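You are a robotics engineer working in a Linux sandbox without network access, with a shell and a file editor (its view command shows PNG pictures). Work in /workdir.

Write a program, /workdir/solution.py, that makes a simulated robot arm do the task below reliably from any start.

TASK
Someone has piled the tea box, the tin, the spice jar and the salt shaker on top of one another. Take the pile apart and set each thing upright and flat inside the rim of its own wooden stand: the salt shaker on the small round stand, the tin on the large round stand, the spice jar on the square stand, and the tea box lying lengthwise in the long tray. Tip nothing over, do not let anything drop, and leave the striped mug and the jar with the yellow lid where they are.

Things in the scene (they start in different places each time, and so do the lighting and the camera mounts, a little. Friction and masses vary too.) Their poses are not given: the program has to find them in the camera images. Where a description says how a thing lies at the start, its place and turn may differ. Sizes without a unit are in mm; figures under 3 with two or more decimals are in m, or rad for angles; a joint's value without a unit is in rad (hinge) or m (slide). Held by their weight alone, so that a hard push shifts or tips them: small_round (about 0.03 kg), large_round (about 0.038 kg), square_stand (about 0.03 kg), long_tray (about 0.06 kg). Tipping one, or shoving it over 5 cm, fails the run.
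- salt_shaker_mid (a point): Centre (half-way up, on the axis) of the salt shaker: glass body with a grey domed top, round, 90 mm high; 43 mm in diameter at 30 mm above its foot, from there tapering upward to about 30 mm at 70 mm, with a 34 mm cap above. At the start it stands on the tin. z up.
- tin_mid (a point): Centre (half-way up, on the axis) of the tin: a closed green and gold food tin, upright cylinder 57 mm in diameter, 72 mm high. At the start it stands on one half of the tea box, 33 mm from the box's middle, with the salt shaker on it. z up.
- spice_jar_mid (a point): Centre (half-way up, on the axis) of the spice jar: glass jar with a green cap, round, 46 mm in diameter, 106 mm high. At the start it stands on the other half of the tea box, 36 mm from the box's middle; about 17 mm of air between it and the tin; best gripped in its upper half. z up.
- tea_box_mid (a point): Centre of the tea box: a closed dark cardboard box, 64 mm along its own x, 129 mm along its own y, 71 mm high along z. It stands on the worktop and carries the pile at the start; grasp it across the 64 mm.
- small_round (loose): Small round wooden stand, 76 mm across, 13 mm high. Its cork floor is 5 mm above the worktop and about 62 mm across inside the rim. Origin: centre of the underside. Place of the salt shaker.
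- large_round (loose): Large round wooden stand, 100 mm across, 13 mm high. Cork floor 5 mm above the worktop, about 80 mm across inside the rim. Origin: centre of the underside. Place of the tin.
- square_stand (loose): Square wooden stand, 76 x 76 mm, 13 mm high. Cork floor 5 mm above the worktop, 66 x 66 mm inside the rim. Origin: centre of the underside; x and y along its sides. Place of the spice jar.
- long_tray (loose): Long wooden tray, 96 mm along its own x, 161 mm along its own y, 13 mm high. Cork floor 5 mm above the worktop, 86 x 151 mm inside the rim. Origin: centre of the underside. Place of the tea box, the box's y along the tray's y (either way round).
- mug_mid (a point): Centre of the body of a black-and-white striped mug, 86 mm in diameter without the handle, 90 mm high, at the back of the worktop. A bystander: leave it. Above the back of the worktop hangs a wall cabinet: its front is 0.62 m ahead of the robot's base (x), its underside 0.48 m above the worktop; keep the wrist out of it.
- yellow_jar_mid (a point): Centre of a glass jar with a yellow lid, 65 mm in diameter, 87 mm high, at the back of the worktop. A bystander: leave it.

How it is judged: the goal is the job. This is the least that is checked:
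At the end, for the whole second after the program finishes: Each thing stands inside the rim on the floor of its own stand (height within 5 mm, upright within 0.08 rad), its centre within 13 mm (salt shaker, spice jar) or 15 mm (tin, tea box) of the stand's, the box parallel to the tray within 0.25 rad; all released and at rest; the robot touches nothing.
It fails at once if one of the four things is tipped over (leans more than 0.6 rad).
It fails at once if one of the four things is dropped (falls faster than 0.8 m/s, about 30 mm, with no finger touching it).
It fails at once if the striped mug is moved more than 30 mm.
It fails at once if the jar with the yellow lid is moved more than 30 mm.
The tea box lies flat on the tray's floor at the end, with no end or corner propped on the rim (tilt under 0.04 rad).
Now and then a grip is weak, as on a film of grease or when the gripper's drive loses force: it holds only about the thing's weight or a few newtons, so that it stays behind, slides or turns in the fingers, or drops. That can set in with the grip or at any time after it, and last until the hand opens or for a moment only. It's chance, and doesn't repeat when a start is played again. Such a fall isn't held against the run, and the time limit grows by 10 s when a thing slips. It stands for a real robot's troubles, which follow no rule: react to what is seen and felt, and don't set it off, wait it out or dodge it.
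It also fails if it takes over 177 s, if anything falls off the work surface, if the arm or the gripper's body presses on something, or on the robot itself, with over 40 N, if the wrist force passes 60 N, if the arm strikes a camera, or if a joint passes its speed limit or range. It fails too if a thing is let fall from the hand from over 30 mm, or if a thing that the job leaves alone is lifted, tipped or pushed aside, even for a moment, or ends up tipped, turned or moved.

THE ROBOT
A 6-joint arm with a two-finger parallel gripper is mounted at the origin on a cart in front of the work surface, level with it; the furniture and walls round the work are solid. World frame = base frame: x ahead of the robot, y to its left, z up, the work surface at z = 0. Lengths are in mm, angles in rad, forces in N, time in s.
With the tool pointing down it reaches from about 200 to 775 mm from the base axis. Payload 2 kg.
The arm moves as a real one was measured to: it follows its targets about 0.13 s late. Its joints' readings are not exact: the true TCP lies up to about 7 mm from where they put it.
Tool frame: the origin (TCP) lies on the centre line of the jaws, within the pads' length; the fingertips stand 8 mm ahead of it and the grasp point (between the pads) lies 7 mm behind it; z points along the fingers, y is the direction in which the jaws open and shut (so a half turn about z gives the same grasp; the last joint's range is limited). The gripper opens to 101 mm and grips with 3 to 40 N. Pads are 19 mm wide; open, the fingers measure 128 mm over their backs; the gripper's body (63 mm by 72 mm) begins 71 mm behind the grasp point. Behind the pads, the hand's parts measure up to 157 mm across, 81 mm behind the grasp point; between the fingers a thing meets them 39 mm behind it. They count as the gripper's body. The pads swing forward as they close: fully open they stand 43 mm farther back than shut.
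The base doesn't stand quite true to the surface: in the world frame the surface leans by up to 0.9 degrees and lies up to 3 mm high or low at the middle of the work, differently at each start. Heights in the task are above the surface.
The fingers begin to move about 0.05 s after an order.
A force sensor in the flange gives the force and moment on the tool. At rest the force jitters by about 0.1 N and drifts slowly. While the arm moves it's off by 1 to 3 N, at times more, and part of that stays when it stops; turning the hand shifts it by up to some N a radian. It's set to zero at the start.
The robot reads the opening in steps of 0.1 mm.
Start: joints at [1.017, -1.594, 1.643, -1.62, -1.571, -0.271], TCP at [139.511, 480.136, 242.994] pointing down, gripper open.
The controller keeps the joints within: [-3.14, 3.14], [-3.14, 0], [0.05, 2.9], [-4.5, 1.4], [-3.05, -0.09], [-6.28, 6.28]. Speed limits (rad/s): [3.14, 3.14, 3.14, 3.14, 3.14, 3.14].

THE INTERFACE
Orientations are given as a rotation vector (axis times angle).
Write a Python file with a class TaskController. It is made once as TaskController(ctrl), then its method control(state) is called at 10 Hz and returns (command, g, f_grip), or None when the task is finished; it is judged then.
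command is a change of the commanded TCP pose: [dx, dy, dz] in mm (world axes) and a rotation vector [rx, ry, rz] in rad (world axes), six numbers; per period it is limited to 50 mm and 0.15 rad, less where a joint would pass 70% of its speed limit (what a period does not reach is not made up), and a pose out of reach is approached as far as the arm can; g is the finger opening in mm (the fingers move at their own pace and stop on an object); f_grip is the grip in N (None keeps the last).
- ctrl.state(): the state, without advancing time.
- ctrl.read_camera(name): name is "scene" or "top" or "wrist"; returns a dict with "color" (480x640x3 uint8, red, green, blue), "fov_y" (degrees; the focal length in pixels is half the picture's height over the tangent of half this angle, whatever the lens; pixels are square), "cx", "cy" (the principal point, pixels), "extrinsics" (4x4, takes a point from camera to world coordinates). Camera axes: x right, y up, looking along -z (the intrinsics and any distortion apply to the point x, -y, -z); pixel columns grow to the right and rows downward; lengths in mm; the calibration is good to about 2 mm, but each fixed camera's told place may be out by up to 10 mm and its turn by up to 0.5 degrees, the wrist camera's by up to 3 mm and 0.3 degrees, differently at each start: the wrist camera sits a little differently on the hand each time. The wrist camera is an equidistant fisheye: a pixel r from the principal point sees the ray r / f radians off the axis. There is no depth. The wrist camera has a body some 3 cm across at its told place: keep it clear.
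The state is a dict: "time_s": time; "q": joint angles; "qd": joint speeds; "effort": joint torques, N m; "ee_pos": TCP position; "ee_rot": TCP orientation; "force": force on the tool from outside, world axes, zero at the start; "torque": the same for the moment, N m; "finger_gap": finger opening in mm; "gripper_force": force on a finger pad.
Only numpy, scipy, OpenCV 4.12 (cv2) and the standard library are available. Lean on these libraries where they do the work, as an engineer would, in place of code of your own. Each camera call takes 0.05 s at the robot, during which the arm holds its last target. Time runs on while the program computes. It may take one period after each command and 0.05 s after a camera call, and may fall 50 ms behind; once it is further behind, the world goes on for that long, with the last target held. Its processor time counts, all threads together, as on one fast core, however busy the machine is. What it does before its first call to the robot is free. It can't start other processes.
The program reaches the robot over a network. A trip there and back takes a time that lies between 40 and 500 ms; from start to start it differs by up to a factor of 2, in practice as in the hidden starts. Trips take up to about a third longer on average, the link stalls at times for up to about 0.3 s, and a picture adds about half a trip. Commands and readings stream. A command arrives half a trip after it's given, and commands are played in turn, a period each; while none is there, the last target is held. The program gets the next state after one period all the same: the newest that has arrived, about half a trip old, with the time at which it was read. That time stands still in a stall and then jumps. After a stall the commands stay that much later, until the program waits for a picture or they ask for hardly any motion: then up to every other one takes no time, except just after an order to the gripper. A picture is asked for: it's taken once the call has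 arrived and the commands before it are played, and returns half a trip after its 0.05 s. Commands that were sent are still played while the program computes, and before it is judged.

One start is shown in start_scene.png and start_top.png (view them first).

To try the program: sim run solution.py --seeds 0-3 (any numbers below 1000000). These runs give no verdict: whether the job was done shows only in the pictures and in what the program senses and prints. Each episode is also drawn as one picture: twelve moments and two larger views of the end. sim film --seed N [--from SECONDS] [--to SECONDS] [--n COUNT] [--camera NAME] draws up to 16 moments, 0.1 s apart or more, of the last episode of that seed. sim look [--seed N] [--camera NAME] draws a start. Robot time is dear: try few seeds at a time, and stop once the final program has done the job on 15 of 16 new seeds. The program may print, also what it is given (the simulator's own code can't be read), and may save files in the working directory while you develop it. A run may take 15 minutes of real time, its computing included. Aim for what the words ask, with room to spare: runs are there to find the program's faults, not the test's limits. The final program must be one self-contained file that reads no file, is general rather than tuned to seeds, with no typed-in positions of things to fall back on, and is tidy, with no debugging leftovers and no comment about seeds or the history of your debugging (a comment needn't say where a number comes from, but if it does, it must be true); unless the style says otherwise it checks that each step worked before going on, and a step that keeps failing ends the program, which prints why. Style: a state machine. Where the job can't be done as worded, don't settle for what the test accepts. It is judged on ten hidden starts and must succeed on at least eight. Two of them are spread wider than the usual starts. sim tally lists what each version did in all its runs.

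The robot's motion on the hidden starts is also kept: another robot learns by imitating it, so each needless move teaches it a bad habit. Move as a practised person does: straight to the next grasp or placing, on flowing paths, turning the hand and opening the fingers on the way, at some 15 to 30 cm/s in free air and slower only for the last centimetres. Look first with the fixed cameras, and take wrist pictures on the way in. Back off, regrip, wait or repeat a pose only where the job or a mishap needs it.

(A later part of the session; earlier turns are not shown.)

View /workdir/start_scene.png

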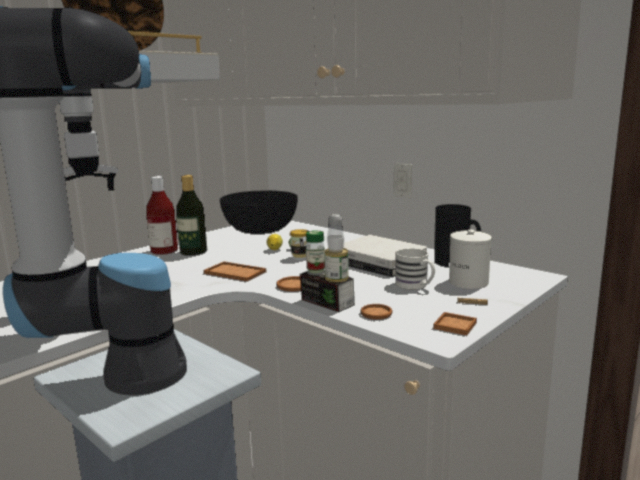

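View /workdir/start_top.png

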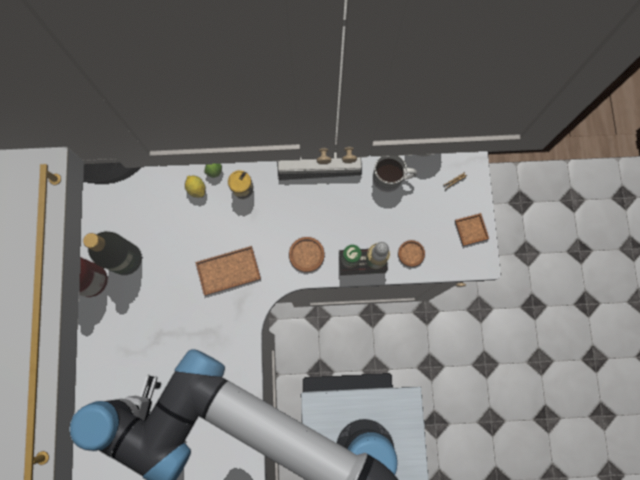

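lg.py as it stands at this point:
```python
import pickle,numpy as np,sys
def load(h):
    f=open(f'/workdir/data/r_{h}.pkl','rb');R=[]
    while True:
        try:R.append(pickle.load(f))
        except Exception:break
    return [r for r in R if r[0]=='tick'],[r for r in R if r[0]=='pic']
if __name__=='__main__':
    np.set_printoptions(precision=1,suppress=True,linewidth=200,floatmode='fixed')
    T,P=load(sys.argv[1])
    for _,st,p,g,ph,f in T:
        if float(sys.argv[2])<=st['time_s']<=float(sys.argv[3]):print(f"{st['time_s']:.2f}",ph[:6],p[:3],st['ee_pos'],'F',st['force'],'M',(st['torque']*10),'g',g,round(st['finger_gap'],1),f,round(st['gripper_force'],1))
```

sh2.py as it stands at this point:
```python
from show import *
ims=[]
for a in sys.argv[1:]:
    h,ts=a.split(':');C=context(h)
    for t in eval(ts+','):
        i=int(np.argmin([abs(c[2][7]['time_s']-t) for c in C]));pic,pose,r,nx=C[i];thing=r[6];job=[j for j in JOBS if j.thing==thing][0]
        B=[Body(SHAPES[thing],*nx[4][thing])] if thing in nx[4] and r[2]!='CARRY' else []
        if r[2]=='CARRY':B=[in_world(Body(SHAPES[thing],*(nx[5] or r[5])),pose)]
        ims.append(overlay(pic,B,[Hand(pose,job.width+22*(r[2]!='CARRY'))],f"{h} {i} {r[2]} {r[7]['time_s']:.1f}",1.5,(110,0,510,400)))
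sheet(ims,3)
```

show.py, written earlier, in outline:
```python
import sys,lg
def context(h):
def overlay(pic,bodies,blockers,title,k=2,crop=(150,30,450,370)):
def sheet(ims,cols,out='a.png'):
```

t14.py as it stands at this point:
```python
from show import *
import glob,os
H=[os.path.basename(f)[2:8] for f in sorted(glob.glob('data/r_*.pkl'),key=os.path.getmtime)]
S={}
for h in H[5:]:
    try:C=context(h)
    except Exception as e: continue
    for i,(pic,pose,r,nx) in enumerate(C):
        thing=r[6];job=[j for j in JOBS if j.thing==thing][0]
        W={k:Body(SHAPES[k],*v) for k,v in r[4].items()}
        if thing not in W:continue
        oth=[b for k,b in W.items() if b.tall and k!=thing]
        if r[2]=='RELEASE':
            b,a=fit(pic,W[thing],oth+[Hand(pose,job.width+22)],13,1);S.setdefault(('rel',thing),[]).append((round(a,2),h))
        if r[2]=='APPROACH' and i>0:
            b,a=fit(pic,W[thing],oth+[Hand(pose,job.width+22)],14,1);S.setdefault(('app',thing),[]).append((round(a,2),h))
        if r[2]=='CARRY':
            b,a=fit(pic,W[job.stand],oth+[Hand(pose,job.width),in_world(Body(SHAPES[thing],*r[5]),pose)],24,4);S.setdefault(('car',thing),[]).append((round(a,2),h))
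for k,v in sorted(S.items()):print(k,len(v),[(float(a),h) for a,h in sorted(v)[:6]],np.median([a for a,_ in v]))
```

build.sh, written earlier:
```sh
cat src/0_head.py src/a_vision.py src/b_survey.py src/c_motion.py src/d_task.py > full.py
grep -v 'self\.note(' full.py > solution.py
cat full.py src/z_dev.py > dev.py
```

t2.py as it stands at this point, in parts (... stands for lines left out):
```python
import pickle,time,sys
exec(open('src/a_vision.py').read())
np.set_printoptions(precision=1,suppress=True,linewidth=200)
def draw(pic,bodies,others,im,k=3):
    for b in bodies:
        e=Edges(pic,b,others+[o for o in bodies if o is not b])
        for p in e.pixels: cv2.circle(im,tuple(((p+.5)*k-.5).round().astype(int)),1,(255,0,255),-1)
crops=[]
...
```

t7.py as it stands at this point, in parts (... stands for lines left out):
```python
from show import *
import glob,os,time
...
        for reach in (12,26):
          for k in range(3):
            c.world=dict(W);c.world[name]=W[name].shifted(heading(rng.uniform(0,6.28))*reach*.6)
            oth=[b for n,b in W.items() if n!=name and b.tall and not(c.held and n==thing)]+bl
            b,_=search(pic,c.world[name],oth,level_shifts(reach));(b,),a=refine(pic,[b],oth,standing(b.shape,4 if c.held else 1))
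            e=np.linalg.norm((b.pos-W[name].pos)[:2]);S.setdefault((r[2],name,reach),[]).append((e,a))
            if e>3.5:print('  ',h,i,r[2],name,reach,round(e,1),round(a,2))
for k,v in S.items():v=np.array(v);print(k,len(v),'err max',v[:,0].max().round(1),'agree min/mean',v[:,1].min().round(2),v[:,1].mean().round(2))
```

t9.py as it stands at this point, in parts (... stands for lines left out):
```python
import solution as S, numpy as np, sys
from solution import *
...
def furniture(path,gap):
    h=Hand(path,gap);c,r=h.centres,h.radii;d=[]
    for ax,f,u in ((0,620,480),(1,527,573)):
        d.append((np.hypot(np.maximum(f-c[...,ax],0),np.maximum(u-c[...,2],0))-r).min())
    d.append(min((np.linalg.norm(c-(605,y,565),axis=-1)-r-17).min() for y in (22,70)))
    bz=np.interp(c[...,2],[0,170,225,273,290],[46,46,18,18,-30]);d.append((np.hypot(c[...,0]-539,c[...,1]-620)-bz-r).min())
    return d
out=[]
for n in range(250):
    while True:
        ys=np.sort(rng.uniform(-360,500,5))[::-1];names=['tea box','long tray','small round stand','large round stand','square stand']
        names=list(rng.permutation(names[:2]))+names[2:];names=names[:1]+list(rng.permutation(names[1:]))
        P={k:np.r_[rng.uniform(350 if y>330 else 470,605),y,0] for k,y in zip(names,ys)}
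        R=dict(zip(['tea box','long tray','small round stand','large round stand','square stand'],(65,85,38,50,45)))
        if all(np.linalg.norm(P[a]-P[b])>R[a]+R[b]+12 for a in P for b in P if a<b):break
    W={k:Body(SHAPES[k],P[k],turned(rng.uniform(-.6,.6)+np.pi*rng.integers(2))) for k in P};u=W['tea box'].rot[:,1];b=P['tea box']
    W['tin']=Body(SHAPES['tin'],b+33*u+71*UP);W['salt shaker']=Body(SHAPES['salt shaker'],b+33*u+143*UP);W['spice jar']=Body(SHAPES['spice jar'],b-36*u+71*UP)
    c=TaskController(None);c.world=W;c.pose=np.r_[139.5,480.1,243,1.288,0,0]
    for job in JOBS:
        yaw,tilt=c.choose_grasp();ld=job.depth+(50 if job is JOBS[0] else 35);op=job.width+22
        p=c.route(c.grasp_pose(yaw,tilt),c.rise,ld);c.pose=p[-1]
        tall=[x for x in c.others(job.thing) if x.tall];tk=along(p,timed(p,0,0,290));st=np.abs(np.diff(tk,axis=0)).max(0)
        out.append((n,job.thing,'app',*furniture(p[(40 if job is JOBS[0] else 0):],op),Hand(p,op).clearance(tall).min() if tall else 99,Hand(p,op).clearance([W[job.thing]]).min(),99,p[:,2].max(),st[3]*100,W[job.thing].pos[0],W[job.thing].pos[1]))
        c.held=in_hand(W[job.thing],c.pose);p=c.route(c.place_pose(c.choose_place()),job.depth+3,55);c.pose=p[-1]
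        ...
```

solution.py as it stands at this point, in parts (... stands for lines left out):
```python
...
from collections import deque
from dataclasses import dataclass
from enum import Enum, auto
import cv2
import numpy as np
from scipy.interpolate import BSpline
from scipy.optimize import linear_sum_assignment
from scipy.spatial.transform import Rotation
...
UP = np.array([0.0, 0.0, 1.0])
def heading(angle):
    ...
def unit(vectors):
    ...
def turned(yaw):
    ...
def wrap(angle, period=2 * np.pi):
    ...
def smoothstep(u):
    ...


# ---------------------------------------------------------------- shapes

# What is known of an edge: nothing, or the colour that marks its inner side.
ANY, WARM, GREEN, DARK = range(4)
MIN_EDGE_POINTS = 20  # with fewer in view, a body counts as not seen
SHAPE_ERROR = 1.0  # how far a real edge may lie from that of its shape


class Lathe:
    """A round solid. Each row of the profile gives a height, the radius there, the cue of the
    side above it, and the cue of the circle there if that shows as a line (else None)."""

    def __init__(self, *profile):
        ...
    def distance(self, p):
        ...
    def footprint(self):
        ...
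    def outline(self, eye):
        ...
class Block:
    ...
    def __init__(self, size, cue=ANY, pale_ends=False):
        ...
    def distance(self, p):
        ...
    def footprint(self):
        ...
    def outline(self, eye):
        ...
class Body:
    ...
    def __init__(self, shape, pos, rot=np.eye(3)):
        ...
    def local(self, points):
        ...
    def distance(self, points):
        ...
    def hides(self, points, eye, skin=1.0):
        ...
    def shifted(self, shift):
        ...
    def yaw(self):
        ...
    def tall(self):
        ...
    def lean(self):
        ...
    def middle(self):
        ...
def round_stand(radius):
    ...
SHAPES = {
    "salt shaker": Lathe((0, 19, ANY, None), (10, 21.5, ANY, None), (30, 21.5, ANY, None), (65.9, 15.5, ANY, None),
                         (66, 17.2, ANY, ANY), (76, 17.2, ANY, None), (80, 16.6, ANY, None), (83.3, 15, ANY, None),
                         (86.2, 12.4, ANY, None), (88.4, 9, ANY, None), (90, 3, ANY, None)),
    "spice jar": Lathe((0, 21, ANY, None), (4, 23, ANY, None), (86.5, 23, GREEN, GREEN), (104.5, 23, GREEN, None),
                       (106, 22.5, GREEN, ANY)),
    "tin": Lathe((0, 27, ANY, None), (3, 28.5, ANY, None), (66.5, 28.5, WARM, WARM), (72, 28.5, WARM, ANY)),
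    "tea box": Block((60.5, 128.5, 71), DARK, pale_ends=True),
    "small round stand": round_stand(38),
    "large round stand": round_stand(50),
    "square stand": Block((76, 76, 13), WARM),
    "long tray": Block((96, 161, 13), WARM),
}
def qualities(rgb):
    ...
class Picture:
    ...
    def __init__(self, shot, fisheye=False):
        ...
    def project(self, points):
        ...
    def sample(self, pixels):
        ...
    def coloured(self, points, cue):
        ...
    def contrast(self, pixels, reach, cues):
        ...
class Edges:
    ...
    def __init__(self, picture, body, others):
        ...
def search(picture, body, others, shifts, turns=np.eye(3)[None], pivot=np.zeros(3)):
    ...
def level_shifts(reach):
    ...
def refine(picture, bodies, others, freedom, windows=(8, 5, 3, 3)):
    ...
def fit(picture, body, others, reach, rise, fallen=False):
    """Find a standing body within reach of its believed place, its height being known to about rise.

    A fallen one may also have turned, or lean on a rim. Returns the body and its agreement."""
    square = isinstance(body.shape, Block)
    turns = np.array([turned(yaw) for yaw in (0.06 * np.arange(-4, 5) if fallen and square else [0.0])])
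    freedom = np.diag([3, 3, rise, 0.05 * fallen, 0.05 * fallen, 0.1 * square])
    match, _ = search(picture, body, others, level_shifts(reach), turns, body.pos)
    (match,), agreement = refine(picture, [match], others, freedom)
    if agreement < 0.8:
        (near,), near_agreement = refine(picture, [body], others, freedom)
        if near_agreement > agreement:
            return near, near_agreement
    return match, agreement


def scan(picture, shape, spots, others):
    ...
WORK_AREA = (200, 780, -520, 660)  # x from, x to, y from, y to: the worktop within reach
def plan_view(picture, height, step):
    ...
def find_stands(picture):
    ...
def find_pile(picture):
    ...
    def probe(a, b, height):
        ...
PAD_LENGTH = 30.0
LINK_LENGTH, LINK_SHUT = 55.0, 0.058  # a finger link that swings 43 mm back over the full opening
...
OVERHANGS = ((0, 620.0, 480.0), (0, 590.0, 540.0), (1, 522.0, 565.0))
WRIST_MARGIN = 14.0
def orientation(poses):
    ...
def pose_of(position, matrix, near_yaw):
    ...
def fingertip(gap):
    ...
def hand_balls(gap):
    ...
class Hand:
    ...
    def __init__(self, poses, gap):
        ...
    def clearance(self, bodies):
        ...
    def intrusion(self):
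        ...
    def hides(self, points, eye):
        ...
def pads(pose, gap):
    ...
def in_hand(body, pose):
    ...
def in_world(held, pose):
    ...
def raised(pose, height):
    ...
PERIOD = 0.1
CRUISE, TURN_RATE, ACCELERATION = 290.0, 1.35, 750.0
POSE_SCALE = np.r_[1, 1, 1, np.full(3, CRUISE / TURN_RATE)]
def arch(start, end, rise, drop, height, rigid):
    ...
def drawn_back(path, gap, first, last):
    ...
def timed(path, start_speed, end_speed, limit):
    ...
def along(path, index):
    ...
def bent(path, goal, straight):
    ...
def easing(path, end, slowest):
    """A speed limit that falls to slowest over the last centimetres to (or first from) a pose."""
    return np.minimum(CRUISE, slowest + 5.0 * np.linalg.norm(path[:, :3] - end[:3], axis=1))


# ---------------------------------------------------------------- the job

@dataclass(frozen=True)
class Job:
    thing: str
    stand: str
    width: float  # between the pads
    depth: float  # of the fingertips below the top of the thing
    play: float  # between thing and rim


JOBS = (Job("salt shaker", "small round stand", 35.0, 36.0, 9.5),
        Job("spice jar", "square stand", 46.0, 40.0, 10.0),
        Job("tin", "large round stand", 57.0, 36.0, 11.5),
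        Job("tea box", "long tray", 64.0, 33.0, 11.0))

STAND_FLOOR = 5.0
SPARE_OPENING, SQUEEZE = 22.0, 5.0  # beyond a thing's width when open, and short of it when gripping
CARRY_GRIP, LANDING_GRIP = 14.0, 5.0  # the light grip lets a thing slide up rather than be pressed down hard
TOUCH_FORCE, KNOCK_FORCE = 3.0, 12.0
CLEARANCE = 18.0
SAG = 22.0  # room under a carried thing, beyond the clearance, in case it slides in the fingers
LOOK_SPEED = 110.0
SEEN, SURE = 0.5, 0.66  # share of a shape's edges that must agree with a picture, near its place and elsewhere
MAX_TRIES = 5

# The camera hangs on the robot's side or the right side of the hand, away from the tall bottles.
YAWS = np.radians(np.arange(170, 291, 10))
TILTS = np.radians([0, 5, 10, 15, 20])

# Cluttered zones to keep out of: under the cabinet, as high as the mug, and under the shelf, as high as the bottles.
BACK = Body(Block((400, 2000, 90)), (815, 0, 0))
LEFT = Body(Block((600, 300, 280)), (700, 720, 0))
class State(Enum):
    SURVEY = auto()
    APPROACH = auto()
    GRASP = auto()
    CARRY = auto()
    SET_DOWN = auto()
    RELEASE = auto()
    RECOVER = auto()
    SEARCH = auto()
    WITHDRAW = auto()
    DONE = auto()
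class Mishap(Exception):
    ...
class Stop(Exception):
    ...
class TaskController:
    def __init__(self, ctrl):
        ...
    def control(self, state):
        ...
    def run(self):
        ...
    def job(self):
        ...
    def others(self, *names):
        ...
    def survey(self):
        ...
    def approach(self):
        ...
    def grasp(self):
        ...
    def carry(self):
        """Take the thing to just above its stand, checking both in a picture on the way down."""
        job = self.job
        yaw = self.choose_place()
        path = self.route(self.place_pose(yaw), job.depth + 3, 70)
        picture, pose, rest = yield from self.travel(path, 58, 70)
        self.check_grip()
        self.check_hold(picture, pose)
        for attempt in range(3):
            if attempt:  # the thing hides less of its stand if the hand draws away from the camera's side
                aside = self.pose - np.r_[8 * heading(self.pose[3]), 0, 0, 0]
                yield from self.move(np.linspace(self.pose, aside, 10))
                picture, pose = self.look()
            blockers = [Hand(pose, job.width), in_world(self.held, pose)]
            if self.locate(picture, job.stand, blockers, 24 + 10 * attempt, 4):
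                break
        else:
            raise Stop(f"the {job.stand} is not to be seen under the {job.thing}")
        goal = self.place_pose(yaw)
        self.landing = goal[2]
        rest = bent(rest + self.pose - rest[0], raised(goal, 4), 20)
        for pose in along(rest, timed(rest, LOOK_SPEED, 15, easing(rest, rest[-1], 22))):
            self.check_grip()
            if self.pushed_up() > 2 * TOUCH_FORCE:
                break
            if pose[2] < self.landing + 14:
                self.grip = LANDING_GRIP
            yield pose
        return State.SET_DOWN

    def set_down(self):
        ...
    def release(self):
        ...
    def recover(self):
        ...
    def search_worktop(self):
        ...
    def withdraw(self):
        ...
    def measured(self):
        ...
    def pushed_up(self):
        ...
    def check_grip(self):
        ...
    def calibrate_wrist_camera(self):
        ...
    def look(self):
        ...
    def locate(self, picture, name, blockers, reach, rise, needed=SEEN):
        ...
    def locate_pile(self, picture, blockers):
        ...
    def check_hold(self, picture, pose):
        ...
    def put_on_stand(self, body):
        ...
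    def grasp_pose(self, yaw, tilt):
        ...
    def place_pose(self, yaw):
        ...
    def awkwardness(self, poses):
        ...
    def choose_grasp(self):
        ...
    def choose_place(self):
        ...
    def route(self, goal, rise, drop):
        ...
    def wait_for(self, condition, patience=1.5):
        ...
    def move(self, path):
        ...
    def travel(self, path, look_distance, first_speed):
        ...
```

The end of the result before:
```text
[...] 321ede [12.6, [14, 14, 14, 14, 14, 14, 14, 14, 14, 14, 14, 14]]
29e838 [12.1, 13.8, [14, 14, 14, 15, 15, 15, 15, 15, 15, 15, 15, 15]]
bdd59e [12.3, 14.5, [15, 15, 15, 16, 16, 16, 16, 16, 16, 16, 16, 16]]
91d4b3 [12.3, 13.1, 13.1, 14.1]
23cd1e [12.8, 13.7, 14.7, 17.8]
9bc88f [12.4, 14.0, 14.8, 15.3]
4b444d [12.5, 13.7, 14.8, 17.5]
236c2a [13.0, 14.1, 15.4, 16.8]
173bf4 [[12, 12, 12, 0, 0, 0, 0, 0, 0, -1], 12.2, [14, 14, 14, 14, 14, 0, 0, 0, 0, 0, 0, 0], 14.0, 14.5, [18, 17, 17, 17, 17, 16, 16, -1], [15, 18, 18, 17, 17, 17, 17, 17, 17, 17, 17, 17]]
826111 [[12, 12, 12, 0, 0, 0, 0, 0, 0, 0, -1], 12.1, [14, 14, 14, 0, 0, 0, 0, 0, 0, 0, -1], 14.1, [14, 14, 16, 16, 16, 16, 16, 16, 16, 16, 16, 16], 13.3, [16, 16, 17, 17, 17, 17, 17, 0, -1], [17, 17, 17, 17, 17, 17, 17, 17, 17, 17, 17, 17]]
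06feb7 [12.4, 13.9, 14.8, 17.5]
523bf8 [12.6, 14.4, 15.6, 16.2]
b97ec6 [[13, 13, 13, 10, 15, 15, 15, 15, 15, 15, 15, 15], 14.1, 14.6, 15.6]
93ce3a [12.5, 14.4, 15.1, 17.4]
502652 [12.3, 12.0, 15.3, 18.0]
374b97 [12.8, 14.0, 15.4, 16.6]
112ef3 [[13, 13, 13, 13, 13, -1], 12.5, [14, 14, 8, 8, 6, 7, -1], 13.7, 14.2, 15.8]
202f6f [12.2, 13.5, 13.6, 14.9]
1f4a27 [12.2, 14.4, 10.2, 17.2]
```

```bash
cd /workdir && python3 lg.py 1f4a27 10.3 15.4; python3 sh2.py 1f4a27:10.3,13.7,21.1,27.7,32.6,37.2
```

View /workdir/a.png

```text
10.37 APPROA [552.0  95.9 183.3] [552.7  97.2 204.2] F [-0.5 -1.9 -0.1] M [-1.7  1.1  0.1] g 68.0 67.9 5.0 0.0
10.46 APPROA [550.3  97.0 164.3] [553.1  96.6 203.4] F [-0.7 -1.2  0.5] M [-1.1  0.9  0.2] g 68.0 67.9 5.0 0.0
10.57 APPROA [550.3  97.0 148.2] [553.3  95.7 198.0] F [ 0.5 -1.6  1.0] M [-1.5  0.6  0.0] g 68.0 67.9 5.0 0.0
10.68 APPROA [550.3  97.0 137.9] [552.5  95.9 185.3] F [-1.0 -1.7  2.1] M [-1.5  0.9  0.2] g 68.0 67.9 5.0 0.0
10.77 APPROA [550.3  97.0 131.5] [551.2  96.6 170.2] F [-0.8 -2.8  0.7] M [-1.2  1.0  0.3] g 68.0 67.9 5.0 0.0
10.87 APPROA [550.3  97.0 128.8] [550.5  96.9 154.0] F [ 0.0 -2.0  1.9] M [-1.4  1.3  0.2] g 68.0 67.9 5.0 0.0
10.96 GRASP [550.3  97.0 128.8] [550.3  97.0 143.0] F [-0.3 -1.9 -1.0] M [-1.4  1.0  0.1] g 41.0 67.9 14.0 0.0
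11.04 GRASP [550.3  97.0 128.8] [550.2  97.0 136.0] F [-2.0 -1.2  0.4] M [-1.6  1.1  0.3] g 41.0 67.9 14.0 0.0
11.17 GRASP [550.3  97.0 128.8] [550.2  97.0 130.6] F [-0.9 -1.2 -0.1] M [-1.4  0.7  0.2] g 41.0 66.0 14.0 0.0
11.25 GRASP [550.3  97.0 128.8] [550.2  97.0 129.3] F [-0.7 -1.5 -0.1] M [-1.5  0.9  0.2] g 41.0 55.6 14.0 0.0
11.37 GRASP [550.3  97.0 128.8] [550.7  97.0 129.5] F [-3.1 -1.9 11.2] M [0.6 5.4 0.5] g 41.0 46.4 14.0 1.1
11.47 GRASP [550.3  97.0 128.8] [550.8  97.0 129.7] F [-2.6 -1.6 10.6] M [0.6 4.8 0.4] g 41.0 46.2 14.0 3.5
11.57 GRASP [550.3  97.0 128.8] [550.8  97.0 129.7] F [-2.9 -1.7 10.5] M [0.5 4.7 0.5] g 41.0 46.2 14.0 3.5
11.65 GRASP [550.3  97.0 128.8] [550.8  97.0 129.7] F [-3.0 -1.6 10.6] M [0.5 4.7 0.5] g 41.0 46.2 14.0 3.5
11.77 GRASP [550.3  97.0 128.8] [550.8  97.0 129.7] F [-2.7 -1.7 10.6] M [0.6 4.6 0.4] g 41.0 46.2 14.0 3.5
11.87 GRASP [550.3  97.0 128.8] [550.8  97.0 129.7] F [-2.8 -1.8 10.6] M [0.4 4.7 0.5] g 41.0 46.2 14.0 3.5
11.97 GRASP [550.3  97.0 128.8] [550.8  97.0 129.7] F [-2.8 -1.5 10.6] M [0.6 4.6 0.4] g 41.0 46.2 14.0 3.5
12.07 GRASP [550.3  97.0 128.8] [550.8  97.0 129.7] F [-2.8 -1.5 10.7] M [0.7 4.6 0.4] g 41.0 46.2 14.0 3.5
12.17 GRASP [550.3  97.0 128.8] [550.8  97.0 129.7] F [-2.6 -1.5 10.6] M [0.6 4.8 0.6] g 41.0 46.2 14.0 3.5
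12.27 GRASP [550.3  97.0 128.8] [550.8  97.0 129.7] F [-2.7 -1.6 10.6] M [0.4 4.7 0.4] g 41.0 46.2 14.0 3.5
12.38 GRASP [550.3  97.0 128.8] [550.8  97.0 129.7] F [-2.6 -1.4 10.5] M [0.6 4.8 0.5] g 41.0 46.2 14.0 3.5
12.45 GRASP [550.3  97.0 128.8] [550.8  97.0 129.7] F [-2.6 -1.5 10.6] M [0.6 4.7 0.3] g 41.0 46.2 14.0 3.5
12.57 RECOVE [550.3  97.0 128.8] [550.8  97.0 129.7] F [-3.0 -1.5 10.4] M [0.5 4.7 0.4] g 68.0 46.2 14.0 3.5
12.67 RECOVE [550.3  97.0 128.8] [550.8  97.0 129.7] F [-2.7 -1.5 10.5] M [0.4 4.8 0.4] g 68.0 46.2 14.0 3.5
12.72 APPROA [550.3  97.0 131.9] [550.8  97.0 129.7] F [-2.9 -1.4 10.6] M [0.5 4.8 0.5] g 68.0 46.2 14.0 3.5
12.72 APPROA [550.3  97.0 140.8] [550.8  97.0 129.7] F [-2.9 -1.4 10.6] M [0.5 4.8 0.5] g 68.0 46.2 14.0 3.5
12.96 APPROA [550.3  97.0 155.8] [550.3  97.0 128.8] F [-1.0 -1.6  0.3] M [-1.4  1.0  0.1] g 68.0 67.9 14.0 0.0
13.07 APPROA [550.3  97.0 175.4] [550.2  97.0 129.9] F [-0.7 -0.7 -0.3] M [-1.4  0.9  0.2] g 68.0 67.9 14.0 0.0
13.16 APPROA [550.3  97.0 190.6] [550.1  97.0 134.1] F [-0.7 -1.3 -1.0] M [-1.3  0.8  0.2] g 68.0 67.9 14.0 0.0
13.27 APPROA [550.3  97.0 199.8] [550.2  97.0 144.8] F [-0.1 -1.2 -0.7] M [-1.3  0.9  0.2] g 68.0 67.9 14.0 0.0
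13.35 APPROA [550.3  97.0 202.9] [550.3  97.0 157.4] F [-1.3  0.1 -1.5] M [-1.4  0.8  0.1] g 68.0 67.9 14.0 0.0
13.47 APPROA [550.3  97.0 195.1] [550.5  97.0 177.4] F [-1.6 -0.1 -0.5] M [-1.3  0.8  0.1] g 68.0 67.9 14.0 0.0
13.79 APPROA [550.8  97.8 182.3] [550.4  97.0 202.4] F [-1.0 -1.7  0.8] M [-1.3  0.8  0.2] g 68.0 67.9 14.0 0.0
13.92 APPROA [551.1  98.4 164.2] [550.4  97.0 201.9] F [ 0.1 -2.0  1.0] M [-1.4  0.8  0.4] g 68.0 67.9 14.0 0.0
14.03 APPROA [551.1  98.4 149.9] [550.5  97.1 196.0] F [-1.2 -2.1  0.9] M [-1.4  0.9  0.2] g 68.0 67.9 14.0 0.0
14.12 APPROA [551.1  98.4 140.7] [550.9  97.5 186.4] F [ 0.0 -2.0  1.6] M [-1.4  0.9  0.3] g 68.0 67.9 14.0 0.0
14.22 APPROA [551.1  98.4 134.8] [551.2  98.1 171.2] F [ 0.4 -0.5  0.4] M [-1.3  0.9  0.1] g 68.0 67.9 14.0 0.0
14.32 APPROA [551.1  98.4 132.4] [551.1  98.3 156.3] F [-1.8 -0.7 -1.4] M [-1.4  1.1  0.2] g 68.0 67.9 14.0 0.0
14.42 GRASP [551.1  98.4 132.4] [551.1  98.4 145.2] F [-1.6 -2.1 -0.5] M [-1.5  1.0  0.3] g 41.0 67.9 14.0 0.0
14.53 GRASP [551.1  98.4 132.4] [551.0  98.4 137.4] F [-0.9 -1.9 -0.1] M [-1.6  1.0  0.3] g 41.0 67.9 14.0 0.0
14.62 GRASP [551.1  98.4 132.4] [551.1  98.4 134.0] F [-1.1 -1.5 -0.3] M [-1.4  0.7  0.2] g 41.0 65.0 14.0 0.0
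14.72 GRASP [551.1  98.4 132.4] [551.1  98.4 132.7] F [-1.0 -1.2 -0.1] M [-1.4  0.8  0.1] g 41.0 52.4 14.0 0.0
14.80 CARRY [551.1  98.4 136.1] [551.3  98.4 132.7] F [-1.6 -1.4  3.1] M [-0.5  2.5  0.2] g 41.0 45.9 14.0 14.8
14.92 CARRY [551.1  98.4 147.0] [551.3  98.4 132.7] F [-2.0 -1.5  3.1] M [-0.8  3.0  0.3] g 41.0 45.9 14.0 14.8
15.02 CARRY [551.1  98.4 164.9] [551.2  98.4 132.7] F [-1.0 -1.8 -0.5] M [-1.9 -0.2  0.1] g 41.0 45.9 14.0 14.5
15.12 CARRY [551.0  97.6 190.1] [550.9  98.4 134.5] F [-0.6 -1.9 -3.1] M [-1.7  1.2  0.1] g 41.0 45.9 14.0 14.4
15.22 CARRY [550.4  89.5 215.8] [550.9  98.4 142.6] F [-1.2 -1.3 -2.0] M [-1.8  1.2  0.2] g 41.0 45.9 14.0 14.4
15.31 CARRY [549.1  72.0 235.1] [551.0  98.4 154.2] F [-1.1 -2.2 -2.9] M [-1.6  1.1  0.1] g 41.0 45.9 14.0 14.4
```

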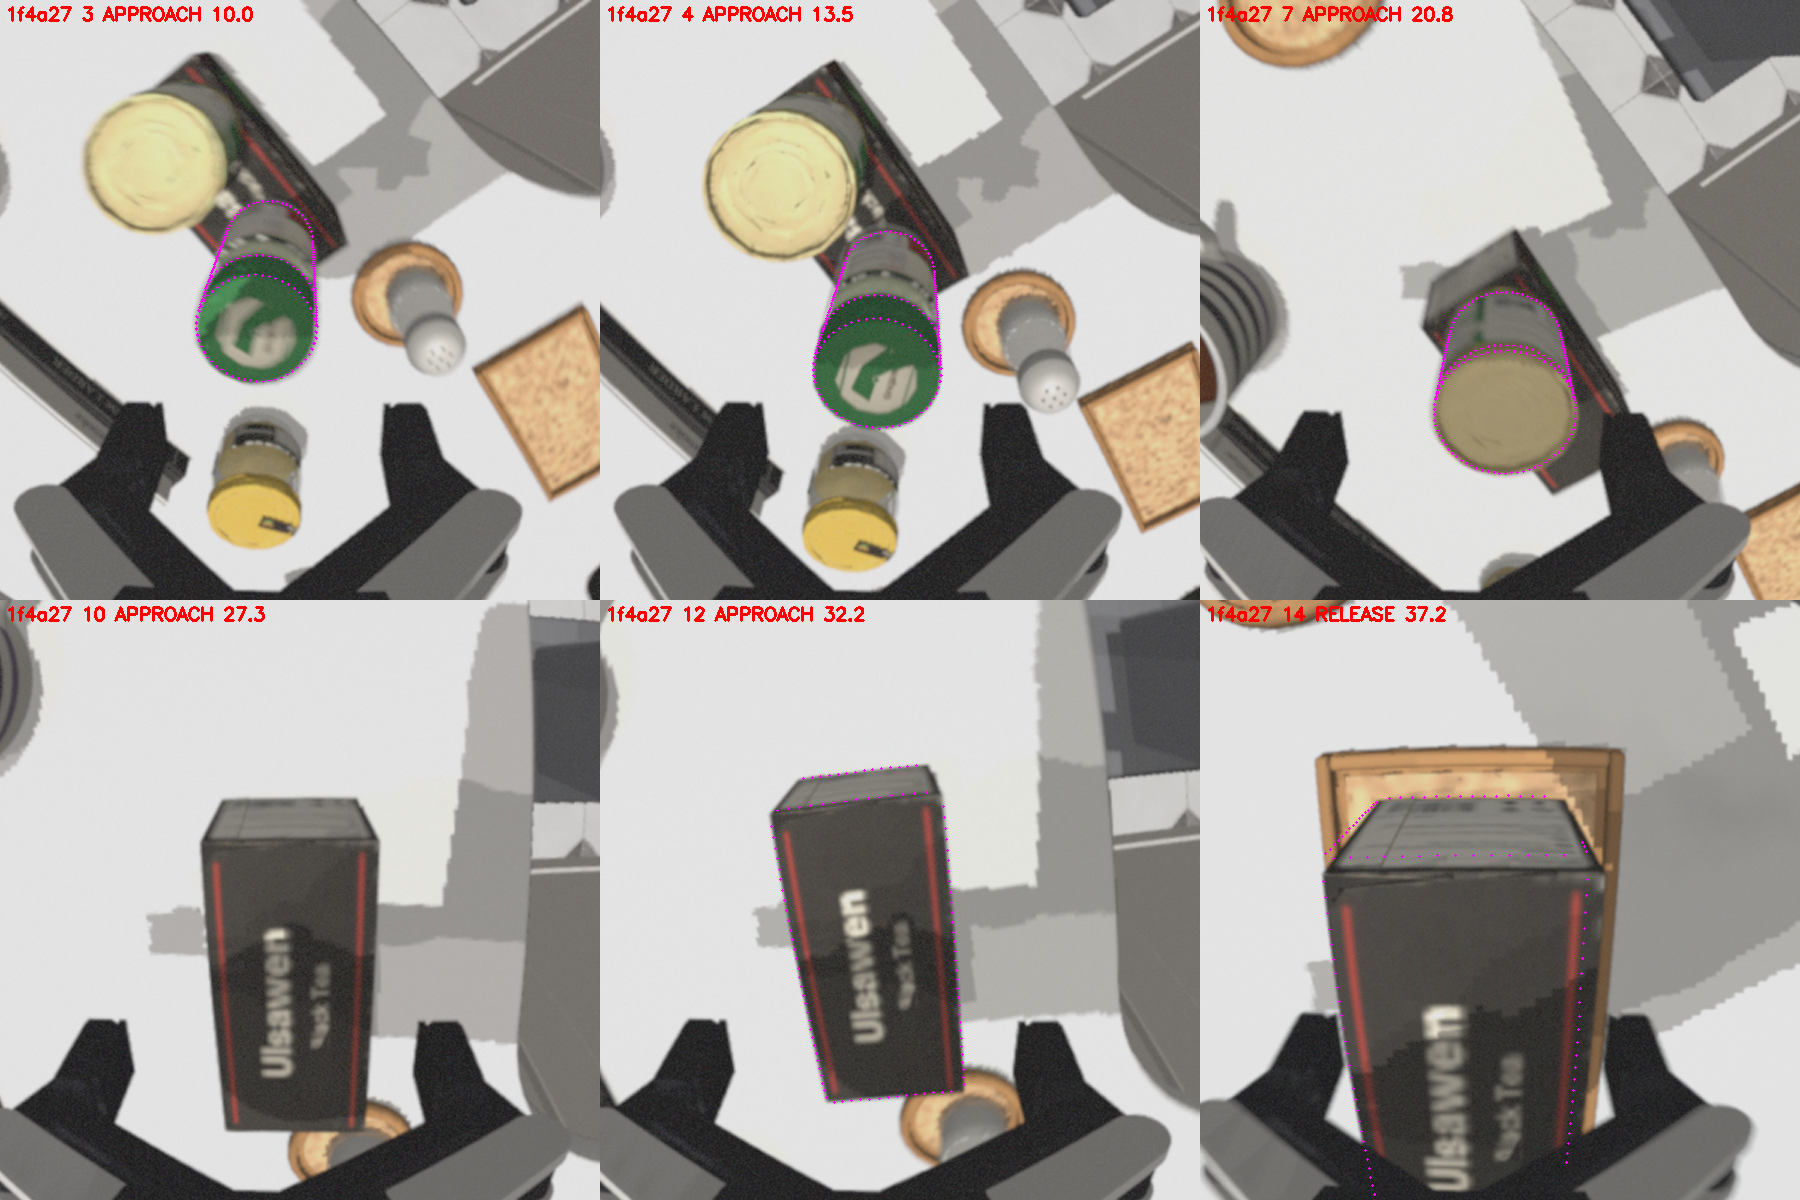

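```bash
cd /workdir && python3 lg.py 1f4a27 21.9 22.7; cat > t16.py <<'EOF'
from show import *
import glob,os
H=[os.path.basename(f)[2:8] for f in sorted(glob.glob('data/r_*.pkl'),key=os.path.getmtime)]
for h in H[5:]:
    C=context(h)
    for i,(pic,pose,r,nx) in enumerate(C):
        thing=r[6];job=[j for j in JOBS if j.thing==thing][0]
        W={k:Body(SHAPES[k],*v) for k,v in r[4].items()}
        if thing not in W or i==0 or r[2] not in('RELEASE','APPROACH'):continue
        oth=[b for k,b in W.items() if b.tall and k!=thing]+[Hand(pose,job.width+22)]
        b,a=fit(pic,W[thing],oth,14,1)
        if a<0.76:
            fr=np.diag([3,3,1,0,0,.1*(thing=='tea box')]);o=[]
            for dz in(-4,4):
                (c,),k=refine(pic,[b.shifted(dz*UP)],oth,fr);o.append((c.pos-W[thing].pos,round(float(k),2)))
            (c,),k=refine(pic,[b],oth,fr*[1,1,4,1,1,1]);o.append((c.pos-W[thing].pos,round(float(k),2)))
            print(h,r[2][:3],thing,b.pos-W[thing].pos,round(a,2),*[f'| {x} {y}' for x,y in o])
EOF
python3 t16.py
```

```text
21.96 GRASP [543.3  30.8  96.2] [543.2  30.8  99.1] F [-0.6 -1.0 -0.4] M [-0.3 -0.0  0.1] g 52.0 79.0 14.0 0.0
22.08 GRASP [543.3  30.8  96.2] [543.3  30.8  96.6] F [-0.3 -1.4 -0.2] M [-0.3 -0.2  0.2] g 52.0 64.5 14.0 0.0
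22.18 CARRY [543.3  30.8  99.6] [543.7  30.7  96.8] F [-2.0 -1.6  5.5] M [-1.2  3.0 -0.1] g 52.0 57.0 14.0 10.2
22.27 CARRY [543.3  30.8 109.6] [543.7  30.7  96.8] F [-1.9 -1.3  7.0] M [-0.7  3.2 -0.2] g 52.0 57.0 14.0 10.3
22.38 CARRY [543.3  30.8 125.7] [543.6  30.8  96.9] F [ 0.2 -2.0  0.7] M [-1.6 -3.7  0.3] g 52.0 56.9 14.0 10.6
22.48 CARRY [543.1  28.5 139.2] [543.1  30.9  98.5] F [-0.7 -2.3 -3.2] M [-0.2  0.0  0.3] g 52.0 56.9 14.0 12.2
22.58 CARRY [541.9  16.9 147.6] [543.0  30.9 105.5] F [ 0.1 -1.3 -3.6] M [-0.2 -0.0  0.2] g 52.0 56.9 14.0 12.5
22.69 CARRY [539.9  -3.6 152.7] [543.2  30.6 119.4] F [-0.8 -0.8 -3.3] M [ 0.5 -0.3  0.1] g 52.0 56.9 14.0 12.6
9bc88f REL tin [ 0.4 -0.8  0.5] 0.72 | [ 1.  -0.3 -2.9] 0.84 | [-0.4 -1.4  4.8] 0.81 | [-0.1 -1.4  2.8] 0.83
9bc88f REL tea box [-0.  -1.4  0.4] 0.67 | [ 1.4 -0.5 -3.5] 0.52 | [-1.3 -2.2  4.3] 0.82 | [-1.3 -2.   4. ] 0.8
173bf4 REL tin [-2.8 -8.3  0.5] 0.67 | [-3.  -6.6 -2.9] 0.61 | [ -2.8 -10.6   4. ] 0.77 | [-2.9 -9.1  1.7] 0.72
173bf4 APP tea box [ -4.5 -13.3   0. ] 0.14 | [ -4.4 -13.   -4. ] 0.13 | [ -4.8 -13.6   4. ] 0.13 | [ -4.5 -13.3   0. ] 0.14
173bf4 APP tea box [-10.5  -6.3   0. ] 0.14 | [-10.5  -6.   -4. ] 0.13 | [-10.4  -6.8   4. ] 0.14 | [-10.5  -6.3   0. ] 0.13
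173bf4 APP tea box [-6.4  2.5 -0. ] 0.13 | [-6.3  2.9 -4. ] 0.15 | [-7.3  2.2  4. ] 0.14 | [-6.4  2.5 -0. ] 0.15
826111 APP tin [-2.1  4.6  0.2] 0.72 | [-1.5  5.7 -3.6] 0.75 | [-2.8  3.7  4.2] 0.76 | [-2.7  3.9  3.8] 0.76
826111 APP tin [-3.4  9.6  0.1] 0.43 | [-3.7  9.9 -3.8] 0.4 | [-3.9  8.7  4. ] 0.47 | [-4.   8.9  2. ] 0.44
826111 APP tin [ 0.7 -0.9  0. ] 0.15 | [ 1.7 -1.  -3.9] 0.14 | [ 1.2 -1.1  4.1] 0.14 | [ 1.  -1.1  0.6] 0.14
826111 APP tin [-0.5  1.5 -0.4] 0.69 | [ 1.6  2.1 -4.1] 0.74 | [-2.5  0.5  3.1] 0.63 | [ 0.4  1.8 -1.9] 0.73
06feb7 APP tea box [-0.8  2.6  0.3] 0.59 | [ 0.1  3.2 -3.6] 0.58 | [-1.8  2.1  5.1] 0.98 | [-1.9  1.9  5.7] 0.98
523bf8 REL tin [-0.1 -1.2  1. ] 0.72 | [ 0.1 -1.2 -3.4] 0.7 | [-1.2 -1.6  3.9] 0.71 | [-2.  -1.9  3.9] 0.84
93ce3a REL tea box [0.3 0.  0. ] 0.68 | [ 1.6  1.1 -3.9] 0.57 | [-0.8 -1.   3.7] 0.65 | [-0.2 -0.3  1.4] 0.66
502652 REL salt shaker [ 0.5 -0.3  0.2] 0.71 | [ 2.9 -0.4 -3.5] 0.62 | [-2.   0.3  4.5] 0.89 | [-2.   0.3  4.6] 0.9
502652 REL spice jar [ 2.   0.8 -0. ] 0.64 | [ 1.2 -0.2 -3.9] 0.52 | [ 0.  -0.2  5.1] 0.95 | [0.7 0.1 3.3] 0.71
502652 REL tea box [1.  1.  0.2] 0.65 | [ 2.5  1.8 -3.7] 0.53 | [-0.7 -0.1  4.7] 0.8 | [-0.7 -0.1  4.8] 0.8
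374b97 REL tin [2.9 1.5 0.5] 0.74 | [ 2.4  1.3 -3.5] 0.6 | [1.2 0.8 4. ] 0.66 | [2.5 1.2 1.1] 0.75
374b97 REL tea box [1.7 1.3 0.1] 0.54 | [ 3.4  2.5 -4.7] 0.67 | [0.4 0.3 4.1] 0.6 | [ 3.8  2.9 -5.9] 0.65
112ef3 APP spice jar [1.8 0.2 0. ] 0.72 | [ 2.2  2.1 -3.2] 0.72 | [ 1.7 -2.1  3.8] 0.82 | [ 1.8 -0.   0.3] 0.74
112ef3 REL tea box [-0.4 -1.4  0.2] 0.57 | [ 1.  -0.6 -3.7] 0.46 | [-1.8 -2.2  4.3] 0.78 | [-1.8 -2.2  4.3] 0.79
1f4a27 REL salt shaker [-0.4  0.2  0.5] 0.74 | [ 2.1  0.3 -3.2] 0.76 | [-2.9  0.4  4.6] 0.91 | [-2.8  0.4  4.3] 0.91
1f4a27 APP spice jar [1.1 0.9 0.8] 0.65 | [ 1.7  3.2 -3.1] 0.63 | [-0.1 -0.3  5.5] 0.9 | [-0.4 -0.6  6.5] 0.91
1f4a27 REL spice jar [2.1 1.  0.9] 0.72 | [ 2.6  1.2 -3. ] 0.64 | [ 0.4 -1.9  5. ] 0.82 | [-0.3 -2.7  5.9] 0.86
1f4a27 APP tin [0.8 7.  0.8] 0.74 | [-0.1  6.  -3.1] 0.79 | [-0.4  5.8  4.9] 0.84 | [-0.3  5.8  4.7] 0.85
1f4a27 REL tin [-1.1 -1.3  1. ] 0.66 | [-1.2 -1.4 -2.9] 0.82 | [-2.3 -3.5  5.2] 0.82 | [-2.5 -3.9  5.6] 0.85
1f4a27 APP tea box [ 1.1  2.4 -0. ] 0.44 | [-1.   4.  -3.9] 0.41 | [1.6 3.1 4.7] 0.53 | [1.6 2.8 5.5] 0.54
1f4a27 REL tea box [0.8 2.5 0.1] 0.49 | [ 2.2  3.4 -3.8] 0.47 | [-0.8  1.3  4.4] 0.62 | [-2.2  0.4  8. ] 0.75
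```

```bash
cd /workdir && python3 - <<'EOF'
p='src/a_vision.py'; s=open(p).read()
old=s[s.index("    match, _ = search(picture, body, others, level_shifts(reach), turns, body.pos)"):s.index("def scan(")]
new='''    best = body, 0.0
    for lift in (0, 4, -4):  # a poor fit is tried again from other heights
        start = body.shifted(lift * UP)
        match, _ = search(picture, start, others, level_shifts(reach), turns, start.pos)
        for guess in (match, start):
            (guess,), agreement = refine(picture, [guess], others, freedom)
            if agreement > best[1]:
                best = guess, agreement
            if agreement >= SURE:
                return best
    return best


'''
s=s.replace(old,new)
s=s.replace("SHAPE_ERROR = 1.0  #","SEEN, SURE = 0.5, 0.66  # share of a shape's edges that agree with a picture: just enough, and beyond doubt\nSHAPE_ERROR = 1.0  #")
open(p,'w').write(s)
p='src/d_task.py'; s=open(p).read()
s=s.replace("SEEN, SURE = 0.5, 0.66  # share of a shape's edges that must agree with a picture, near its place and elsewhere\n","")
s=s.replace('"square stand", 46.0, 40.0','"square stand", 46.0, 35.0').replace('57.0, 36.0, 11.5','57.0, 32.0, 11.5').replace('64.0, 33.0, 11.0','64.0, 30.0, 11.0')
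s=s.replace("job.depth + 3, 70)","job.depth + STRAIGHT_LIFT, 70)")
s=s.replace("LOOK_SPEED = 110.0\n","STRAIGHT_LIFT = 30.0  # beyond the depth of the grip, so that a thing which slides out falls back where it stood\nLOOK_SPEED = 110.0\n")
open(p,'w').write(s)
EOF
sh build.sh; awk 'length>120{print FILENAME": "FNR}' solution.py; python3 -m pyflakes solution.py; python3 t14.py; sed -i 's/job.depth+3,55/job.depth+STRAIGHT_LIFT,70/' t9.py; python3 t9.py
cat > t17.py <<'EOF'
from show import *
import glob,os,time
H=[os.path.basename(f)[2:8] for f in sorted(glob.glob('data/r_*.pkl'),key=os.path.getmtime)]
rng=np.random.default_rng(0);S={}
for h in H[5:]:
    if h in('173bf4','826111'):continue
    for i,(pic,pose,r,nx) in enumerate(context(h)):
        thing=r[6];job=[j for j in JOBS if j.thing==thing][0]
        if r[2] not in('APPROACH','CARRY','RELEASE') or i==0:continue
        W={k:Body(SHAPES[k],*v) for k,v in r[4].items()};name=job.stand if r[2]=='CARRY' else thing
        if name not in W:continue
        oth=[b for k,b in W.items() if b.tall and k!=thing]+[Hand(pose,job.width+22*(r[2]!='CARRY'))]
        if r[2]=='CARRY':oth.append(in_world(Body(SHAPES[thing],*r[5]),pose))
        reach,rise={'CARRY':(24,4),'APPROACH':(14,1),'RELEASE':(13,1)}[r[2]]
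        ref,a0=fit(pic,W[name],oth,reach,rise)
        for k in range(4):
            t=time.process_time();b,a=fit(pic,W[name].shifted(np.r_[rng.uniform(-4,4,2),rng.uniform(-3,3)]),oth,reach,rise);t=time.process_time()-t
            e=np.linalg.norm((b.pos-ref.pos)[:2]);S.setdefault((r[2],name),[]).append((e,a,t))
            if e>4.5 or a<.52:print('  ',h,i,r[2],name,b.pos-ref.pos,round(a,2),round(a0,2))
for k,v in S.items():v=np.array(v);print(k,len(v),'err max',v[:,0].max().round(1),'agree min/mean',v[:,1].min().round(2),v[:,1].mean().round(2),'cpu',np.percentile(v[:,2]*1000,[50,90,100]))
EOF
python3 t17.py
```

```text
('app', 'salt shaker') 3 [(0.79, '826111'), (0.8, '112ef3'), (0.81, '173bf4')] 0.8
('app', 'spice jar') 24 [(0.72, '112ef3'), (0.76, '502652'), (0.77, '1f4a27'), (0.79, '321ede'), (0.79, '826111'), (0.79, '826111')] 0.83
('app', 'tea box') 22 [(0.14, '173bf4'), (0.14, '173bf4'), (0.14, '173bf4'), (0.81, '523bf8'), (0.83, '173bf4'), (0.83, '826111')] 0.89
('app', 'tin') 21 [(0.15, '826111'), (0.47, '826111'), (0.68, '826111'), (0.72, '826111'), (0.74, '1f4a27'), (0.77, '9bc88f')] 0.81
('car', 'salt shaker') 22 [(0.75, '0a0a9a'), (0.86, '112ef3'), (0.91, '173bf4'), (0.91, '826111'), (0.93, '374b97'), (0.96, '4b444d')] 1.0
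('car', 'spice jar') 21 [(0.87, '173bf4'), (0.93, '321ede'), (0.95, '1f4a27'), (0.97, '112ef3'), (0.98, '202f6f'), (0.98, '236c2a')] 1.0
('car', 'tea box') 16 [(0.83, '374b97'), (0.89, '1f4a27'), (0.93, '236c2a'), (0.95, '112ef3'), (0.95, '523bf8'), (0.96, '4b444d')] 0.98
('car', 'tin') 19 [(0.92, '06feb7'), (0.94, '374b97'), (0.97, '173bf4'), (0.98, '826111'), (0.98, '9bc88f'), (0.98, 'b97ec6')] 0.99
('rel', 'salt shaker') 20 [(0.71, '502652'), (0.74, '1f4a27'), (0.75, '523bf8'), (0.78, '23cd1e'), (0.78, '6bf8ae'), (0.79, '4b444d')] 0.835
('rel', 'spice jar') 18 [(0.72, '1f4a27'), (0.77, 'b97ec6'), (0.8, '826111'), (0.81, '173bf4'), (0.82, 'bdd59e'), (0.83, '202f6f')] 0.84
('rel', 'tea box') 14 [(0.62, '1f4a27'), (0.65, '374b97'), (0.67, '9bc88f'), (0.68, '93ce3a'), (0.75, '236c2a'), (0.77, '4b444d')] 0.795
('rel', 'tin') 16 [(0.67, '173bf4'), (0.71, '112ef3'), (0.71, '9bc88f'), (0.72, '523bf8'), (0.74, '374b97'), (0.79, '202f6f')] 0.8200000000000001
cabinet [12. 14. 14.] [((49, 'tea box', 'car'), np.float64(12.0), [605.0, 472.0]), ((245, 'tea box', 'car'), np.float64(12.0), [604.0, -13.0]), ((37, 'tea box', 'car'), np.float64(12.0), [604.0, 477.0]), ((4, 'tea box', 'car'), np.float64(13.0), [603.0, 478.0])]
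shelf [19. 19. 21.] [((212, 'salt shaker', 'app'), np.float64(19.0), [539.0, 500.0]), ((13, 'salt shaker', 'app'), np.float64(19.0), [471.0, 511.0]), ((102, 'salt shaker', 'app'), np.float64(19.0), [550.0, 470.0]), ((48, 'salt shaker', 'app'), np.float64(19.0), [560.0, 464.0])]
knob [12. 14. 19.] [((34, 'tea box', 'car'), np.float64(12.0), [569.0, 496.0]), ((53, 'spice jar', 'car'), np.float64(12.0), [558.0, -121.0]), ((230, 'tea box', 'car'), np.float64(12.0), [547.0, -52.0]), ((73, 'salt shaker', 'car'), np.float64(13.0), [575.0, -114.0])]
bottle [21. 34. 55.] [((48, 'spice jar', 'app'), np.float64(21.0), [584.0, 529.0]), ((160, 'tin', 'app'), np.float64(24.0), [583.0, 518.0]), ((42, 'tin', 'app'), np.float64(24.0), [608.0, 523.0]), ((188, 'tin', 'app'), np.float64(24.0), [587.0, 525.0])]
hand-others [ 7. 12. 15.] [((126, 'spice jar', 'app'), np.float64(7.0), [614.0, 449.0]), ((15, 'spice jar', 'app'), np.float64(8.0), [601.0, -306.0]), ((82, 'spice jar', 'car'), np.float64(9.0), [601.0, -342.0]), ((126, 'spice jar', 'car'), np.float64(9.0), [493.0, -207.0])]
hand-thing [ 8. 11. 11.] [((139, 'spice jar', 'app'), np.float64(8.0), [517.0, -324.0]), ((92, 'spice jar', 'app'), np.float64(9.0), [559.0, 138.0]), ((208, 'spice jar', 'app'), np.float64(10.0), [520.0, -262.0]), ((207, 'spice jar', 'app'), np.float64(11.0), [550.0, 380.0])]
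carried [-1. 15. 17.] [((243, 'tea box', 'car'), np.float64(-1.0), [522.0, -314.0]), ((45, 'tea box', 'car'), np.float64(2.0), [465.0, 388.0]), ((99, 'tea box', 'car'), np.float64(6.0), [597.0, 314.0]), ((97, 'spice jar', 'car'), np.float64(11.0), [597.0, 145.0])]
z max 326.12105398581093 yaw step 12.942242454276709
   374b97 9 APPROACH tea box [ 0.6  4.6 -4.4] 0.68 0.91
   374b97 11 RELEASE tea box [-4.3 -3.1 11.9] 0.75 0.65
   374b97 11 RELEASE tea box [-7.  -0.   1.5] 0.7 0.65
   374b97 11 RELEASE tea box [-6.9  0.3  0.5] 0.71 0.65
   1f4a27 14 RELEASE tea box [-2.7  4.4 -8.9] 0.59 0.62
('CARRY', 'small round stand') 80 err max 0.4 agree min/mean 0.75 0.97 cpu [24.2 27.1 31.4]
('RELEASE', 'salt shaker') 72 err max 3.0 agree min/mean 0.67 0.83 cpu [24.6 28.3 35.7]
('APPROACH', 'spice jar') 80 err max 4.3 agree min/mean 0.67 0.82 cpu [29.5 33.9 41.2]
('CARRY', 'square stand') 76 err max 0.4 agree min/mean 0.86 0.99 cpu [19.9 23.4 29. ]
('RELEASE', 'spice jar') 64 err max 2.3 agree min/mean 0.68 0.84 cpu [25.9 50.8 78.1]
('APPROACH', 'tin') 64 err max 1.8 agree min/mean 0.68 0.81 cpu [27.8 30.9 32.6]
('CARRY', 'large round stand') 64 err max 0.1 agree min/mean 0.9 0.98 cpu [21.1 25.2 30.9]
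('RELEASE', 'tin') 56 err max 3.4 agree min/mean 0.67 0.81 cpu [24.6 28.7 64.3]
('APPROACH', 'tea box') 60 err max 4.6 agree min/mean 0.68 0.9 cpu [22.3 48.7 58. ]
('CARRY', 'long tray') 60 err max 1.6 agree min/mean 0.77 0.95 cpu [19.2 22.6 27.4]
('RELEASE', 'tea box') 56 err max 7.0 agree min/mean 0.59 0.77 cpu [ 23.2  86.8 107.7]
('APPROACH', 'salt shaker') 4 err max 0.7 agree min/mean 0.75 0.76 cpu [26.2 28.2 28.9]
```

```bash
cd /workdir && python3 - <<'EOF'
p='src/a_vision.py'; s=open(p).read()
old=s[s.index("    best = body, 0.0\n    for lift"):s.index("def scan(")]
new='''    best, most = body, 0.0
    for lift in (0, 4, -4):  # a poor fit is tried again from other heights
        start = body.shifted(lift * UP)
        match, _ = search(picture, start, others, level_shifts(reach), turns, start.pos)
        for guess in (match, start):
            (guess,), agreement = refine(picture, [guess], others, freedom)
            if agreement > most:
                best, most = guess, agreement
            if most >= 0.8:
                break
        if most >= SURE:
            break
    return best, most


'''
s=s.replace(old,new)
open(p,'w').write(s)
EOF
sh build.sh; python3 -m pyflakes solution.py; python3 t17.py; cat > t18.py <<'EOF'
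from show import *
import glob,os
H=[os.path.basename(f)[2:8] for f in sorted(glob.glob('data/r_*.pkl'),key=os.path.getmtime)]
S={}
for h in H[5:]:
    for i,(pic,pose,r,nx) in enumerate(context(h)):
        if r[2]!='RELEASE':continue
        thing=r[6];job=[j for j in JOBS if j.thing==thing][0];W={k:Body(SHAPES[k],*v) for k,v in r[4].items()}
        oth=[b for k,b in W.items() if b.tall and k!=thing]+[Hand(pose,job.width+22)]
        st,_=fit(pic,W[job.stand],oth+[W[thing]],5,1);b,a=fit(pic,W[thing],oth,13,1)
        o=np.linalg.norm((b.pos-st.pos)[:2])+(abs(wrap(b.yaw-st.yaw,np.pi))*64 if thing=='tea box' else 0);S.setdefault(thing,[]).append(round(float(o),1))
print(S)
EOF
python3 t18.py; cat t8.py | head -30
```

```text
   374b97 9 APPROACH tea box [ 0.6  4.6 -4.4] 0.68 0.91
   374b97 11 RELEASE tea box [-4.5 -3.1 12.3] 0.77 0.65
   374b97 11 RELEASE tea box [-7.  -0.   1.5] 0.7 0.65
   374b97 11 RELEASE tea box [-6.9  0.3  0.5] 0.71 0.65
   1f4a27 14 RELEASE tea box [-2.7  4.4 -8.9] 0.59 0.62
('CARRY', 'small round stand') 80 err max 0.4 agree min/mean 0.75 0.97 cpu [22.8 25.9 40.6]
('RELEASE', 'salt shaker') 72 err max 3.0 agree min/mean 0.7 0.83 cpu [24.7 37.6 44.3]
('APPROACH', 'spice jar') 80 err max 4.3 agree min/mean 0.67 0.82 cpu [31.3 48.3 54.8]
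('CARRY', 'square stand') 76 err max 0.4 agree min/mean 0.86 0.99 cpu [19.2 21.9 25.1]
('RELEASE', 'spice jar') 64 err max 2.3 agree min/mean 0.68 0.84 cpu [25.3 53.2 84.4]
('APPROACH', 'tin') 64 err max 3.3 agree min/mean 0.69 0.81 cpu [28.9 46.6 53.1]
('CARRY', 'large round stand') 64 err max 0.1 agree min/mean 0.9 0.98 cpu [20.4 24.  28.2]
('RELEASE', 'tin') 56 err max 3.8 agree min/mean 0.72 0.82 cpu [28.1 42.6 77.3]
('APPROACH', 'tea box') 60 err max 4.6 agree min/mean 0.68 0.9 cpu [22.8 45.3 61.7]
('CARRY', 'long tray') 60 err max 1.6 agree min/mean 0.77 0.96 cpu [19.5 21.5 31.4]
('RELEASE', 'tea box') 56 err max 7.0 agree min/mean 0.59 0.78 cpu [ 30.8  85.9 104. ]
('APPROACH', 'salt shaker') 4 err max 0.7 agree min/mean 0.75 0.77 cpu [44.1 46.5 47. ]
{'salt shaker': [1.9, 0.8, 0.7, 1.1, 2.2, 1.1, 1.2, 1.2, 1.5, 0.8, 1.5, 1.3, 1.8, 0.8, 0.5, 1.2, 1.1, 1.3, 0.8, 1.4], 'spice jar': [0.3, 2.1, 0.3, 1.5, 1.7, 2.1, 1.3, 0.6, 2.3, 3.3, 1.3, 0.3, 0.6, 1.2, 1.0, 1.3, 2.3, 1.2], 'tin': [1.0, 1.0, 1.9, 1.1, 1.0, 5.5, 1.7, 1.7, 0.7, 1.3, 0.7, 1.3, 3.7, 1.5, 0.3, 6.2], 'tea box': [1.1, 0.3, 2.9, 2.2, 0.7, 2.2, 1.6, 1.6, 1.2, 1.2, 5.4, 3.9, 1.7, 1.1]}
from show import *
import time
for h,ts in (('173bf4',(41.8,47.9,31.9)),('826111',(30.9,33.9,50.2,55.8))):
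    C=context(h)
    for t in ts:
        pic,pose,r,nx=C[int(np.argmin([abs(c[2][7]['time_s']-t) for c in C]))];thing=r[6];job=[j for j in JOBS if j.thing==thing][0]
        W=[Body(SHAPES[k],*v) for k,v in r[4].items() if k!=thing];t0=time.time()
        b,a=scan(pic,SHAPES[thing],[np.r_[pose[:2]+(x,y),1] for x in range(-100,101,50) for y in range(-100,101,50)],W+[Hand(pose,job.width+22)])
        print(h,t,thing,b and b.pos,b and round(np.degrees(b.lean)),round(a,2),round(time.time()-t0,1))
```

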